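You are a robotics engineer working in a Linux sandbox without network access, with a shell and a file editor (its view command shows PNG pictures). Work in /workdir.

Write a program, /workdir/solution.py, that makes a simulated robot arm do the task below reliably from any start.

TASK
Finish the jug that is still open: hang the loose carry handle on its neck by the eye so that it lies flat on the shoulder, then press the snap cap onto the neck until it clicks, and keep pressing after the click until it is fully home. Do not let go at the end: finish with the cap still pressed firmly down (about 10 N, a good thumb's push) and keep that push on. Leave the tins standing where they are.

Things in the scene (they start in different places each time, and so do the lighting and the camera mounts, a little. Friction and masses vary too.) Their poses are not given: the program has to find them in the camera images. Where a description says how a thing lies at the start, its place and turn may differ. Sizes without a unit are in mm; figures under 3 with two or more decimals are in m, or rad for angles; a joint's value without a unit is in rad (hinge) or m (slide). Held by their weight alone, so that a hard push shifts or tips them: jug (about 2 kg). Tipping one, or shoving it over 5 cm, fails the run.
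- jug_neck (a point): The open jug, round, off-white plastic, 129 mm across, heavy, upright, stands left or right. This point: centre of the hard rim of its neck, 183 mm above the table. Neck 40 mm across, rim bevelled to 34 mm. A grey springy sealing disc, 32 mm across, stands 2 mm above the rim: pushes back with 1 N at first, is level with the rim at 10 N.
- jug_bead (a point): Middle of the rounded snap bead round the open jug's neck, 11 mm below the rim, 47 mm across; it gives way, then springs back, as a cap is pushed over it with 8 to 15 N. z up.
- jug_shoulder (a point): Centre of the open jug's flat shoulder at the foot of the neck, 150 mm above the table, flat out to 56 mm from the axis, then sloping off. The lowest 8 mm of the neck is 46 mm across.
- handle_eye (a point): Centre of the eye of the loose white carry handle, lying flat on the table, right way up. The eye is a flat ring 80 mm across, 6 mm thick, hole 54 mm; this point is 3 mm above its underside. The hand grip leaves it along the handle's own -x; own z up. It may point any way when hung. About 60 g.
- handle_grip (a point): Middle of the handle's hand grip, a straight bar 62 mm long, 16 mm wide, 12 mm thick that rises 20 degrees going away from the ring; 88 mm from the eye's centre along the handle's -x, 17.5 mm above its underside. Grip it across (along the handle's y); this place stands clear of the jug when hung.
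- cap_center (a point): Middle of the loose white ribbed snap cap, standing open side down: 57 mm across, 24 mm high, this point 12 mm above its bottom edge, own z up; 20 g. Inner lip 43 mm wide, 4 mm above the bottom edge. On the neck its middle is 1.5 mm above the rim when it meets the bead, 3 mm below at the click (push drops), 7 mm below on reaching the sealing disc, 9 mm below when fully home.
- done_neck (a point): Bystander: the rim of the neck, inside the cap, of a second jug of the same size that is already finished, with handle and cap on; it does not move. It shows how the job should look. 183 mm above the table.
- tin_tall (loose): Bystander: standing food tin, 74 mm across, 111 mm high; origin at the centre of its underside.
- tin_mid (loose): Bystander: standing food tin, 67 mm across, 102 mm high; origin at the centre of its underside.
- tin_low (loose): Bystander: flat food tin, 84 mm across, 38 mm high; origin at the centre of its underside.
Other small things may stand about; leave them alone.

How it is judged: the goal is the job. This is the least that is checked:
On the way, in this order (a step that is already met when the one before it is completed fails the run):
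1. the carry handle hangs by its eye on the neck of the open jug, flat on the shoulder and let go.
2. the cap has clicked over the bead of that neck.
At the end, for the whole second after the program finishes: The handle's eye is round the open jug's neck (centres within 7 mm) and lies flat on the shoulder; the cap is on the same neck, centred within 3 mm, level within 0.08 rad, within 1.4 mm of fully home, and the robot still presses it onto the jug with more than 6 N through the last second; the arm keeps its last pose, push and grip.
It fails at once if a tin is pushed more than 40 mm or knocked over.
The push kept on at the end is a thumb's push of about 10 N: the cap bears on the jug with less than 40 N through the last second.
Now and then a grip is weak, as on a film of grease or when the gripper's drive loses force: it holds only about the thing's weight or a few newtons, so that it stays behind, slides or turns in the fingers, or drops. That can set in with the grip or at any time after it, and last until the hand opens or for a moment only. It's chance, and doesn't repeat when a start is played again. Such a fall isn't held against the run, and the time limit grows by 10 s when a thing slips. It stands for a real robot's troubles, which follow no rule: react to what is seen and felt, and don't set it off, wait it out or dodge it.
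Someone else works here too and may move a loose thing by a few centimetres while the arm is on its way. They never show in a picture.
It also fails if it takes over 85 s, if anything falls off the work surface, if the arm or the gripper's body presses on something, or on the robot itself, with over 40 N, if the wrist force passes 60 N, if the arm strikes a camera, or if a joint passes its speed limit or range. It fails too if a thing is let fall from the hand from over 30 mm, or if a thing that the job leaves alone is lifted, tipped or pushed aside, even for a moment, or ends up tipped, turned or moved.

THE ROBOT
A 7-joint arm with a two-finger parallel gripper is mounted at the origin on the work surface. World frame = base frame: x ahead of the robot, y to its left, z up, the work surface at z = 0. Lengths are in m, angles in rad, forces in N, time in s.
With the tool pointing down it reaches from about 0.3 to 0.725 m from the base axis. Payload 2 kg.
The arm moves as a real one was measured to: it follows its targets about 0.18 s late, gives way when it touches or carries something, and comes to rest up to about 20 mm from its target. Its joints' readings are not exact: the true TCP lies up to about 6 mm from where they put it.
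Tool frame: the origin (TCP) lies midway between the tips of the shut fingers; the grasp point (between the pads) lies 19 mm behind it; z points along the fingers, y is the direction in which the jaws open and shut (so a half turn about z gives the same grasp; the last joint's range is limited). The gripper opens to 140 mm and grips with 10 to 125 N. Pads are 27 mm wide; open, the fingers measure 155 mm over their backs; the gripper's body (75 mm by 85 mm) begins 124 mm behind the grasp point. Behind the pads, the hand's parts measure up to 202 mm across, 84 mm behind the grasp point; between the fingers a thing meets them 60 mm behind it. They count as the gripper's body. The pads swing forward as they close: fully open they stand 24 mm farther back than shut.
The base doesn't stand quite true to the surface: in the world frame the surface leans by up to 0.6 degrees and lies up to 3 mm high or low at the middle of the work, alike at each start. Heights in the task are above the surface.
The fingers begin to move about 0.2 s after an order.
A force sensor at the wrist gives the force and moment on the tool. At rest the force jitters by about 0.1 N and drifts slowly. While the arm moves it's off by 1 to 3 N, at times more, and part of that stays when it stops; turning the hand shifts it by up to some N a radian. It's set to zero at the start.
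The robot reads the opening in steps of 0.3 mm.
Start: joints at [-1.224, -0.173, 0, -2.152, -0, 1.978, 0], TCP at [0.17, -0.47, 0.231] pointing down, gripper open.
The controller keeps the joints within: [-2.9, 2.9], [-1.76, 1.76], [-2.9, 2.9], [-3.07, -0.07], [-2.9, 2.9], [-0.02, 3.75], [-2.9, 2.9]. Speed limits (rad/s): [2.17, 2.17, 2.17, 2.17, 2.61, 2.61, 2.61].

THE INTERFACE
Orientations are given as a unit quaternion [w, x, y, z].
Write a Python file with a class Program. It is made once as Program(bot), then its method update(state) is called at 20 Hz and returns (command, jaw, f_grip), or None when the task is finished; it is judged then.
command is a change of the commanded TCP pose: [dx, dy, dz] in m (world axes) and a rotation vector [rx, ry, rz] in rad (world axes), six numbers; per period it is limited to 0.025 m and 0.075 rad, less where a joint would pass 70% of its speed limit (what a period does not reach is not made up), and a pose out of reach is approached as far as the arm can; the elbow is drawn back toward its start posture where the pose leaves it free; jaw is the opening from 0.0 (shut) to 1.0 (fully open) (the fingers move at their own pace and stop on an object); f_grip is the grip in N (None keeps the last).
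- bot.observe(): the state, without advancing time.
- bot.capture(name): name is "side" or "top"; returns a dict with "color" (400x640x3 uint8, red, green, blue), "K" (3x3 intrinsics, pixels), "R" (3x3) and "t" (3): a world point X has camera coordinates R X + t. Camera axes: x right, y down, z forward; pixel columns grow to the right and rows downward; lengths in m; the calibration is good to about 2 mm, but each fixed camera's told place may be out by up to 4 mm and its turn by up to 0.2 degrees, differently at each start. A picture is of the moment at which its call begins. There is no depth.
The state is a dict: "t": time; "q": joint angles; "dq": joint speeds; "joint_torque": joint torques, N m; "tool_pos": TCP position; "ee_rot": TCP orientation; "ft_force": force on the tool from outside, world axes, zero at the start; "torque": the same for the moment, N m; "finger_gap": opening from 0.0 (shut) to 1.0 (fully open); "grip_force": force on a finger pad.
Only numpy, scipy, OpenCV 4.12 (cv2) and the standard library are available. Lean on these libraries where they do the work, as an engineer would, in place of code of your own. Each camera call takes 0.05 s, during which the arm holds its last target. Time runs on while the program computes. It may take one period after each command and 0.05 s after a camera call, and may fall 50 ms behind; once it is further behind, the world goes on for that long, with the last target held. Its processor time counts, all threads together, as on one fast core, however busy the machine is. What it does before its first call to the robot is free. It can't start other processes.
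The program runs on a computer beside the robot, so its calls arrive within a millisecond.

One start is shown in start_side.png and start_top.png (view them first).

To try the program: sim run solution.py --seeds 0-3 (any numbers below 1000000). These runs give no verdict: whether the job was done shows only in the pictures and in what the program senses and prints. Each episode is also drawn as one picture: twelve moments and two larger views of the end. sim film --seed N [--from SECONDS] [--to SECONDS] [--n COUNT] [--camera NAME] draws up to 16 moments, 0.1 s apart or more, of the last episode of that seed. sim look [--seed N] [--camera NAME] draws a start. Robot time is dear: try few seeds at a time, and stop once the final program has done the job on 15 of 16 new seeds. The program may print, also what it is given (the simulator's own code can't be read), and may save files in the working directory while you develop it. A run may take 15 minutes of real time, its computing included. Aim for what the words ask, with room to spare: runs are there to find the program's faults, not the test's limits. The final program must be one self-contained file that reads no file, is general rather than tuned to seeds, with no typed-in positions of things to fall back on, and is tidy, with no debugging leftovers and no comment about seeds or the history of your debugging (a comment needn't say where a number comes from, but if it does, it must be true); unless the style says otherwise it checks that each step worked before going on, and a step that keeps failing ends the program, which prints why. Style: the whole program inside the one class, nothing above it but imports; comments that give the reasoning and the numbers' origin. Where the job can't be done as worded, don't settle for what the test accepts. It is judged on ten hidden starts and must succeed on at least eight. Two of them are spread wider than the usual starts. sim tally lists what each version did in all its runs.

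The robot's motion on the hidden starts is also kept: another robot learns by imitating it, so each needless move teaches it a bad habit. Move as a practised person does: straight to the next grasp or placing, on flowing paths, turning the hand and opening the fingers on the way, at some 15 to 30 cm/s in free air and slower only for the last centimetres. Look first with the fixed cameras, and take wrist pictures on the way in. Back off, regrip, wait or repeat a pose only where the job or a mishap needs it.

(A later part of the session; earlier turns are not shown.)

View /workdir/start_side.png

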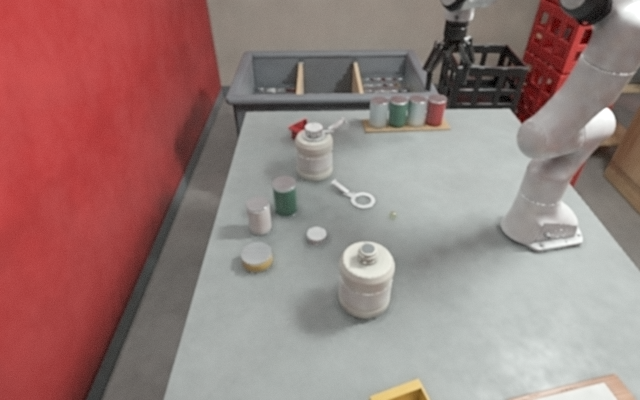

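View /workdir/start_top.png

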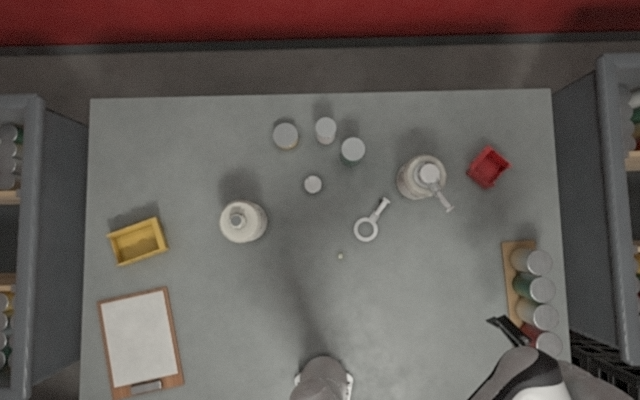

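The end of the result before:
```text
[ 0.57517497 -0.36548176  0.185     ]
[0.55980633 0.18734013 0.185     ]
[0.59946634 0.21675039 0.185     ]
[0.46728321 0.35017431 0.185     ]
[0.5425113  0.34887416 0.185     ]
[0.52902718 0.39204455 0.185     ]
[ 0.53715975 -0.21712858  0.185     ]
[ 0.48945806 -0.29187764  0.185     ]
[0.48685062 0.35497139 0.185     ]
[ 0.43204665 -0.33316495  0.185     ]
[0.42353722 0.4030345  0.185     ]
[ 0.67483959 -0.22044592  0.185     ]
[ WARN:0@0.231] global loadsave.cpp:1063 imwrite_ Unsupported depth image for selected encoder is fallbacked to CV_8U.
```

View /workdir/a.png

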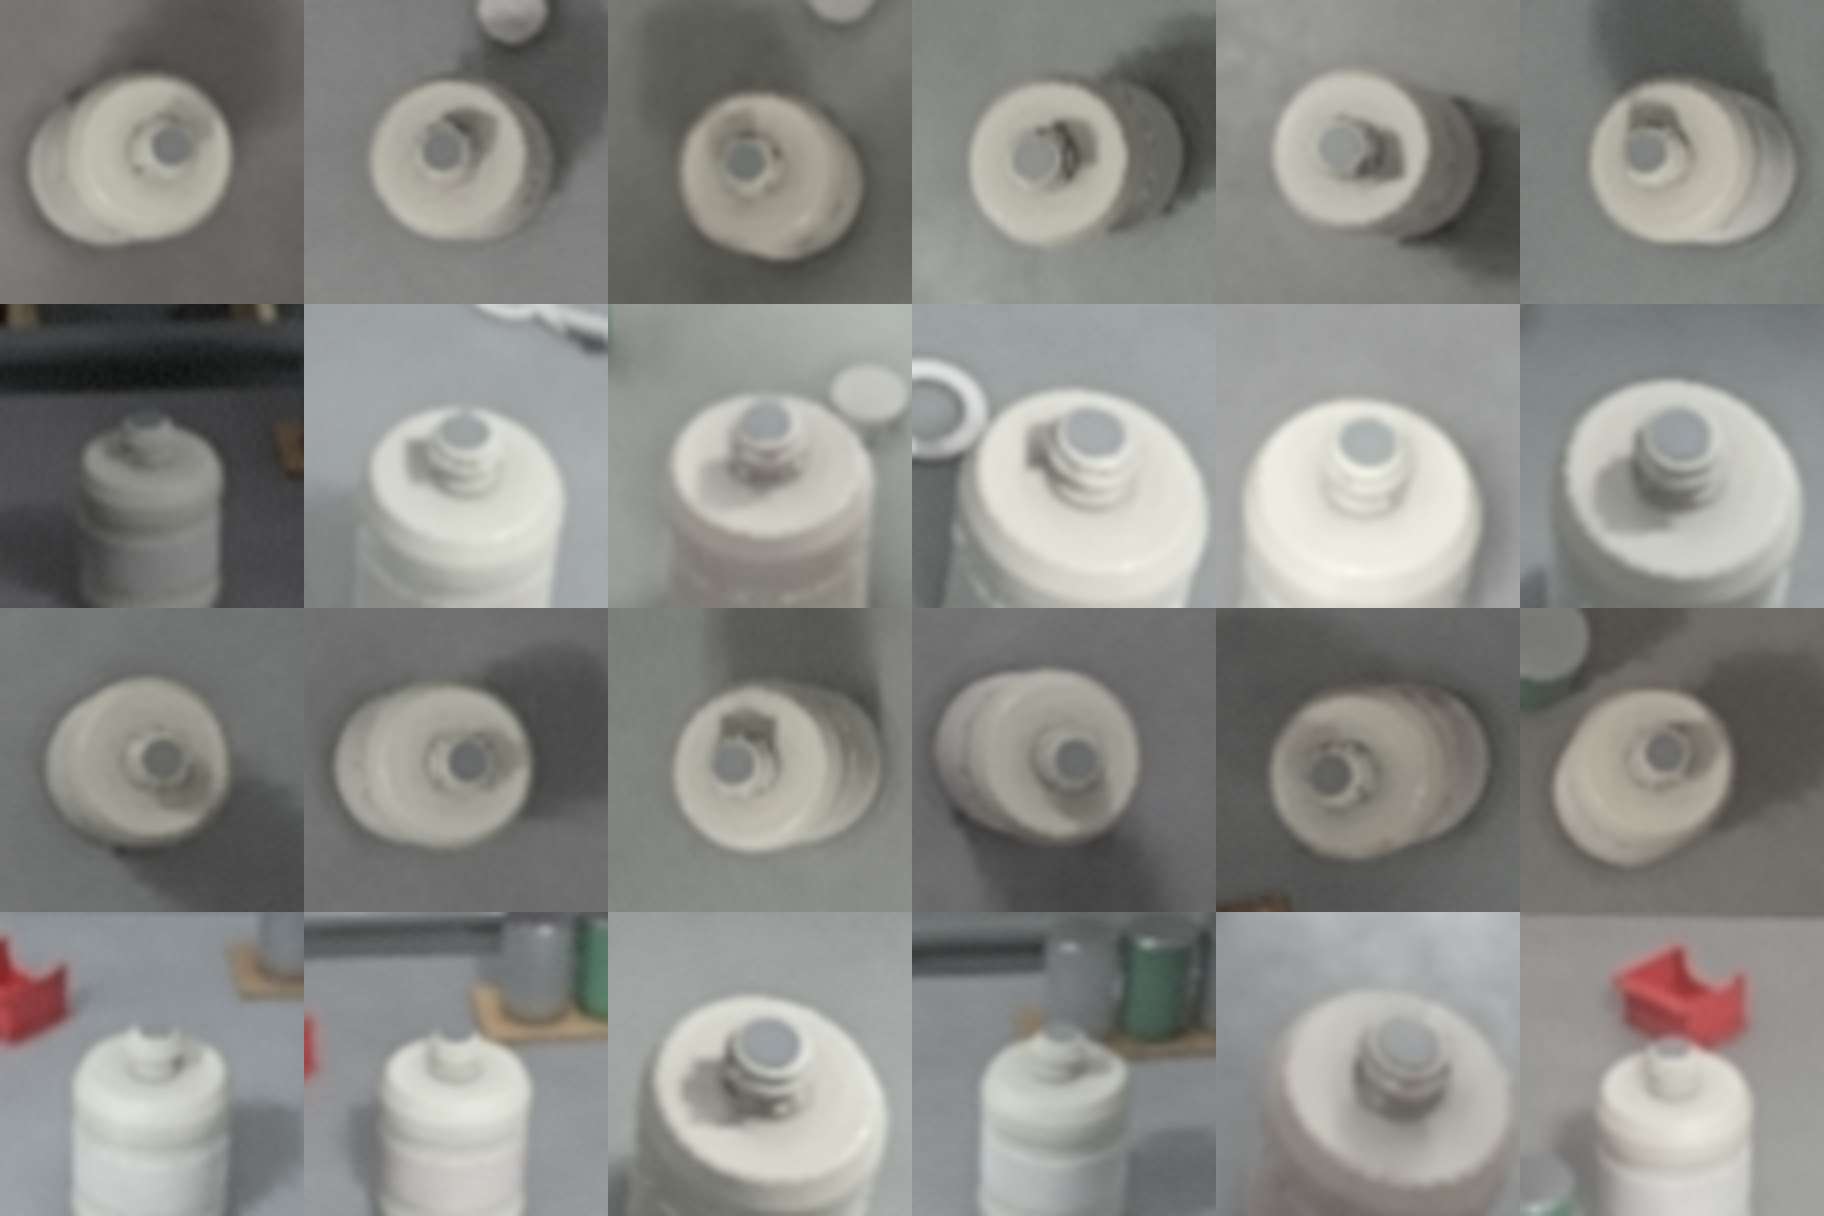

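```bash
cd /workdir; cat > vis.py <<'E'
import cv2, numpy as np
from scipy.spatial.transform import Rotation as Rot
class Vis:
    CELL=0.003
    def prep(s,c):
        rgb=c['color'].astype(np.float32)
        g=cv2.GaussianBlur(np.log(rgb.mean(2)+10),(0,0),0.6)
        return dict(img=g,P=c['K']@np.c_[c['R'],c['t']],eye=-c['R'].T@c['t'],rgb=c['color'])
    def pix(s,v,X):
        q=X@v['P'][:,:3].T+v['P'][:,3]; return q[...,:2]/q[...,2:]
    def sample(s,v,X):
        return cv2.remap(v['img'],s.pix(v,X).astype(np.float32),None,cv2.INTER_CUBIC,borderMode=cv2.BORDER_REPLICATE)
    def circle(s,r,z,wall=0,n=40,sign=1,hole=False,a0=0,a1=2*np.pi):
        a=a0+(np.arange(n)+.5)*(a1-a0)/n; d=np.c_[np.cos(a),np.sin(a),0*a]
        return np.c_[r*d+[0,0,z],-d if hole else d,np.full(n,wall),np.full(n,sign)]
    def slopes(s,v,z,lo,hi):
        size=np.ceil((hi-lo)/s.CELL).astype(int)
        H=v['P']@[[s.CELL,0,lo[0]],[0,s.CELL,lo[1]],[0,0,z],[0,0,1]]
        im=cv2.warpPerspective(v['img'],H,tuple(size),flags=cv2.INTER_LINEAR|cv2.WARP_INVERSE_MAP,borderMode=cv2.BORDER_REPLICATE)
        gx,gy=cv2.Sobel(im,-1,1,0,scale=1/8),cv2.Sobel(im,-1,0,1,scale=1/8)
        n=np.sqrt(gx*gx+gy*gy+.02**2); return gx/n,gy/n
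    def vote(s,v,outline,lo,hi):
        tot=0
        for z in np.unique(outline[:,2]):
            gx,gy=s.slopes(v,z,lo-.075,hi+.075)
            h,w=gx.shape[0]-50,gx.shape[1]-50
            for x,y,_,nx,ny,_,_,sg in outline[outline[:,2]==z]:
                i,j=25+round(y/s.CELL),25+round(x/s.CELL)
                e=gx[i:i+h,j:j+w]*float(nx)+gy[i:i+h,j:j+w]*float(ny)
                tot=tot+(e*float(-sg) if sg else e*e)
        return tot/len(outline)
    def search(s,views,outline,lo,hi,count=1,slack=5):
        maps=[s.vote(v,outline,lo,hi) for v in views]
        m=maps[0]+sum(cv2.dilate(k,np.ones((slack,slack))) for k in maps[1:]); m/=len(maps)
        out=[]
        for _ in range(count):
            _,sc,_,ij=cv2.minMaxLoc(m); out.append((lo+np.array(ij)*s.CELL,sc)); cv2.circle(m,ij,12,-1,-1)
        return out
    def fit(s,views,outline,pos,R,sigma,reach=.008):
        prior=np.diag(1/np.maximum(sigma,1e-6)**2); moved=np.zeros(6); pos=np.array(pos,float)
        for span in(reach,reach*.7,.004,.003):
            A=[];B=[];W=[];Q=[]
            ss=np.linspace(-1,1,21)*(span+.003); st=ss[1]-ss[0]
            for v in views:
                up=R[:,2]; n=outline[:,3:6]@R.T; X=outline[:,:3]@R.T+pos
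                d=X-v['eye']; lean=(n*d).sum(1)/(d@up)
                wall=outline[:,6]*np.maximum(lean,0)
                prof=s.sample(v,X[:,None]+ss[:,None]*n[:,None])
                g=-np.gradient(prof,st,axis=1)*.003
                sg=outline[:,7:]; g=np.where(sg==0,abs(g),g*sg)
                k=np.argmax((g*np.exp(-.5*(ss/span)**2))[:,1:-1],1)+1; i=np.arange(len(k))
                a,b,c=g[i,k-1],g[i,k],g[i,k+1]
                off=ss[k]+st*np.clip(.5*(c-a)/np.maximum(2*b-a-c,1e-9),-1,1)
                q=np.clip(b/.04,0,1)*(b>=a)*(b>=c)
                m=n-lean[:,None]*up
                A.append(np.c_[m,np.cross(X-pos,m)]); B.append(off-np.minimum(wall,.003)/2)
                w=1/(.001**2*(1+lean**2)+(wall)**2)
                W.append(q*w); Q.append((q,w))
            A,B,W=map(np.concatenate,(A,B,W)); x=np.zeros(6)
            for sc in (span,span/2,span/3):
                w=W/(1+((B-A@x)/sc)**2)**2
                H=A.T@(A*w[:,None])/4+prior
                x=np.linalg.solve(H,A.T@(w*B)/4-prior@moved)
            moved+=x; pos=pos+x[:3]; R=Rot.from_rotvec(x[3:]).as_matrix()@R
        r=(B-A@x).reshape(len(views),-1)
        qual=[float((q*w*(abs(e)<.002)).sum()/w.sum()) for (q,w),e in zip(Q,r)]
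        return pos,R,qual,np.sqrt(np.diag(np.linalg.inv(H)))
    def __init__(s):
        s.ring=np.r_[s.circle(.04,.006,.006,32,a0=-2.6,a1=2.6),s.circle(.027,.006,.006,24,hole=True)]
        x=np.linspace(-.068,-.108,8)
        s.bar=np.array([[a,.008*k,.0239+.364*(-a-.088),0,k,0,.0128,1] for a in x for k in(-1,1)])
        s.handle=np.r_[s.ring,s.bar]
        s.cap=s.circle(.0285,.024,.024,32)
        s.disc=s.circle(.016,.185,0,24,-1)
        s.shoulder=s.circle(.061,.146,0,40)
E
cat > v1.py <<'E'
from vis import *
import pickle,glob,time
np.set_printoptions(precision=4,suppress=True,linewidth=200)
V=Vis();lo,hi=np.array([.25,-.5]),np.array([.85,.5]);I=np.eye(3);out=[]
for f in sorted(glob.glob('data/g*.pkl')):
    d=pickle.load(open(f,'rb'));t=time.time()
    vs=[V.prep(d[n][0]) for n in('top','side')];print(f)
    ims=[cv2.resize(v['rgb'][:,:,::-1],None,fx=2,fy=2) for v in vs]
    def draw(o,p,R,col):
        for v,im in zip(vs,ims):
            for u in V.pix(v,o[:,:3]@R.T+p): cv2.circle(im,tuple(np.round(u*2+.5).astype(int)),0,col,-1)
    for name,o,k in(('ring',V.ring,2),('cap',V.cap,2),('open',np.r_[V.disc,V.shoulder],1),('jug',V.shoulder,1),('tall',V.circle(.037,.111,n=24,sign=0),2),('mid',V.circle(.0335,.102,n=24,sign=0),2),('low',V.circle(.042,.038,n=24,sign=0),2)):
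        r=V.search(vs[:k],o,lo,hi,3);p=np.r_[r[0][0],0];R=I
        print(' ',name,p[:2],[round(x[1],2) for x in r],end=' ')
        if name=='ring':
            a=np.arange(0,6.28,.05);Rs=Rot.from_euler('z',a).as_matrix()
            X=V.bar[:,:3]@Rs.transpose(0,2,1)+p;n=V.bar[:,3:6]@Rs.transpose(0,2,1)
            e=np.tanh((V.sample(vs[0],X-.005*n)-V.sample(vs[0],X+.005*n))/.1).mean(1);R=Rs[e.argmax()];o=V.handle
        if name=='open':o=V.disc
        if name in('ring','cap','open'):
            r=[V.fit([v],o,p,R,np.array([.02,.02,0,0,0,.2*(name=='ring')])) for v in vs]
            print((r[1][0]-r[0][0])[:2]*1000,np.round(r[0][2]+r[1][2],2),end='');p,R=r[0][:2]
        print()
        draw(o,p,R,(0,0,255))
        if name=='jug':draw(o,np.r_[r[1][0],0],R,(255,0,0))
    print(time.time()-t)
    out.append(np.vstack([ims[0][200:600,300:940],ims[1][200:780,350:990]]))
cv2.imwrite('a.png',np.vstack([np.hstack(out[:3]),np.hstack(out[3:6])]))
cv2.imwrite('b.png',np.vstack([np.hstack(out[6:9]),np.hstack(out[9:12])]))
E
python3 v1.py
```

View /workdir/a.png

```text
data/g0_48497.pkl
  ring [ 0.571 -0.164] [0.96, 0.4, 0.39] [ 1.1449 -8.877 ] [0.74 0.62]
  cap [0.601 0.028] [0.99, 0.68, 0.54] [ 1.7308 -7.9596] [0.89 0.68]
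  open [ 0.574 -0.368] [0.9, 0.64, 0.52] [ 0.1101 -2.1868] [0.5  0.33]
  jug [ 0.574 -0.365] [0.95, 0.9, 0.53] 
  tall [0.775 0.16 ] [0.76, 0.65, 0.58] 
  mid [ 0.757 -0.161] [0.82, 0.68, 0.64] 
  low [0.802 0.037] [0.71, 0.65, 0.63] 
0.1281733512878418
data/g10_80248.pkl
  ring [ 0.49  -0.164] [0.93, 0.37, 0.34] [-1.3159  4.691 ] [0.71 0.64]
  cap [0.691 0.169] [0.97, 0.56, 0.49] [-1.6675  5.023 ] [0.6  0.91]
  open [0.556 0.193] [0.92, 0.55, 0.55] [1.8072 0.4599] [0.42 0.57]
  jug [0.553 0.193] [0.97, 0.85, 0.59] 
  tall [0.799 0.142] [0.59, 0.56, 0.54] 
  mid [ 0.766 -0.128] [0.72, 0.54, 0.53] 
  low [0.787 0.019] [0.64, 0.51, 0.51] 
0.11975216865539551
data/g11_63332.pkl
  ring [ 0.412 -0.101] [0.93, 0.58, 0.32] [ 6.8115 -3.3542] [0.8  0.72]
  cap [0.505 0.04 ] [0.96, 0.57, 0.49] [ 8.7846 -0.9433] [0.74 0.77]
  open [0.586 0.22 ] [0.89, 0.53, 0.34] [11.9902 -1.2478] [0.42 0.7 ]
  jug [0.583 0.22 ] [0.96, 0.78, 0.41] 
  tall [ 0.733 -0.038] [0.87, 0.58, 0.57] 
  mid [ 0.733 -0.038] [0.74, 0.68, 0.59] 
  low [ 0.745 -0.041] [0.68, 0.62, 0.57] 
0.12209630012512207
data/g1_28730.pkl
  ring [0.523 0.202] [0.95, 0.33, 0.31] [-5.4784 -3.2293] [0.67 0.79]
  cap [0.463 0.034] [0.98, 0.62, 0.55] [-5.2046  0.7903] [0.78 0.85]
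  open [0.46  0.364] [0.72, 0.55, 0.36] [-6.1628 -5.1596] [0.59 0.62]
  jug [0.46  0.364] [0.96, 0.83, 0.43] 
  tall [ 0.751 -0.104] [0.74, 0.61, 0.6] 
  mid [ 0.754 -0.107] [0.65, 0.65, 0.61] 
  low [0.736 0.031] [0.63, 0.6, 0.58] 
0.12109589576721191
data/g2_68871.pkl
  ring [ 0.562 -0.059] [0.96, 0.34, 0.33] [1.964  2.8727] [0.59 0.79]
  cap [0.634 0.052] [0.98, 0.6, 0.48] [0.6001 3.039 ] [0.84 0.76]
  open [0.544 0.364] [0.74, 0.61, 0.36] [0.0119 2.1491] [0.46 0.74]
  jug [0.544 0.364] [0.96, 0.86, 0.4] 
  tall [0.748 0.118] [0.54, 0.54, 0.52] 
  mid [0.76  0.115] [0.71, 0.56, 0.54] 
  low [ 0.79  -0.137] [0.73, 0.6, 0.55] 
0.11594295501708984
data/g3_44424.pkl
  ring [ 0.58  -0.113] [0.95, 0.41, 0.36] [3.4814 3.7774] [0.71 0.73]
  cap [0.616 0.163] [0.99, 0.47, 0.45] [2.7823 4.6938] [0.79 0.77]
  open [0.523 0.4  ] [0.89, 0.54, 0.44] [ 1.3815 -1.9241] [0.49 0.63]
  jug [0.523 0.397] [0.94, 0.82, 0.58] 
  tall [0.766 0.124] [0.78, 0.56, 0.56] 
  mid [0.769 0.127] [0.7, 0.63, 0.6] 
  low [ 0.817 -0.14 ] [0.72, 0.6, 0.56] 
0.12087559700012207
data/g4_41963.pkl
  ring [0.451 0.181] [0.91, 0.34, 0.31] [-1.4187 -1.2645] [0.8 0.8]
  cap [0.64  0.013] [0.97, 0.59, 0.51] [-0.5594  0.5193] [0.69 0.84]
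  open [ 0.538 -0.218] [0.9, 0.58, 0.46] [ 0.0302 -0.3234] [0.5  0.31]
  jug [ 0.538 -0.218] [0.89, 0.85, 0.49] 
  tall [0.751 0.172] [0.8, 0.59, 0.56] 
  mid [0.751 0.175] [0.67, 0.67, 0.62] 
  low [0.766 0.184] [0.66, 0.65, 0.58] 
0.11866903305053711
data/g5_28652.pkl
  ring [0.613 0.016] [0.95, 0.43, 0.37] [ 0.3917 -2.5263] [0.79 0.67]
  cap [ 0.544 -0.11 ] [0.96, 0.66, 0.55] [1.3952 0.6182] [0.8  0.82]
  open [ 0.487 -0.29 ] [0.91, 0.59, 0.38] [ 0.5366 -2.1911] [0.33 0.28]
  jug [ 0.487 -0.287] [0.94, 0.88, 0.39] 
  tall [ 0.787 -0.146] [0.85, 0.56, 0.54] 
  mid [ 0.79  -0.149] [0.8, 0.59, 0.58] 
  low [0.745 0.022] [0.8, 0.7, 0.58] 
0.11814427375793457
data/g6_66930.pkl
  ring [ 0.541 -0.005] [0.95, 0.33, 0.32] [1.2338 0.6372] [0.82 0.79]
  cap [0.625 0.145] [0.99, 0.54, 0.53] [1.3132 1.8422] [0.74 0.81]
  open [0.481 0.364] [0.91, 0.57, 0.38] [ 2.1144 -0.7882] [0.57 0.63]
  jug [0.478 0.361] [0.94, 0.8, 0.48] 
  tall [0.739 0.157] [0.77, 0.59, 0.59] 
  mid [0.775 0.01 ] [0.69, 0.62, 0.55] 
  low [0.754 0.169] [0.68, 0.66, 0.6] 
0.11720490455627441
data/g7_21579.pkl
  ring [ 0.484 -0.002] [0.94, 0.41, 0.34] [3.2704 0.0433] [0.75 0.86]
  cap [ 0.625 -0.185] [0.97, 0.55, 0.46] [1.5528 2.0078] [0.7  0.79]
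  open [ 0.436 -0.332] [0.9, 0.56, 0.47] [-1.5197 -1.8373] [0.46 0.18]
  jug [ 0.436 -0.332] [0.93, 0.82, 0.5] 
  tall [ 0.763 -0.134] [0.86, 0.66, 0.61] 
  mid [ 0.757 -0.032] [0.86, 0.77, 0.68] 
  low [0.79  0.118] [0.84, 0.59, 0.55] 
0.11904621124267578
data/g8_76602.pkl
  ring [0.487 0.154] [0.95, 0.35, 0.34] [-4.0253 -6.2646] [0.76 0.84]
  cap [ 0.661 -0.167] [0.98, 0.48, 0.44] [-2.1805 -5.4449] [0.88 0.7 ]
  open [0.412 0.418] [0.92, 0.59, 0.45] [-3.8452  2.017 ] [0.32 0.42]
  jug [0.412 0.412] [0.94, 0.85, 0.52] 
  tall [ 0.757 -0.152] [0.77, 0.74, 0.67] 
  mid [0.757 0.163] [0.8, 0.69, 0.57] 
  low [ 0.766 -0.011] [0.84, 0.65, 0.63] 
0.1264209747314453
data/g9_56902.pkl
  ring [ 0.421 -0.122] [0.94, 0.36, 0.34] [-0.613   5.8397] [0.67 0.82]
  cap [0.481 0.022] [0.97, 0.6, 0.57] [-2.27    5.8816] [0.78 0.72]
  open [ 0.676 -0.209] [0.86, 0.63, 0.34] [-2.2003 -2.6934] [0.38 0.22]
  jug [ 0.673 -0.206] [0.9, 0.9, 0.4] 
  tall [ 0.784 -0.128] [0.68, 0.62, 0.59] 
  mid [0.499 0.247] [0.68, 0.63, 0.56] 
  low [ 0.808 -0.023] [0.67, 0.6, 0.56] 
0.1205451488494873
```

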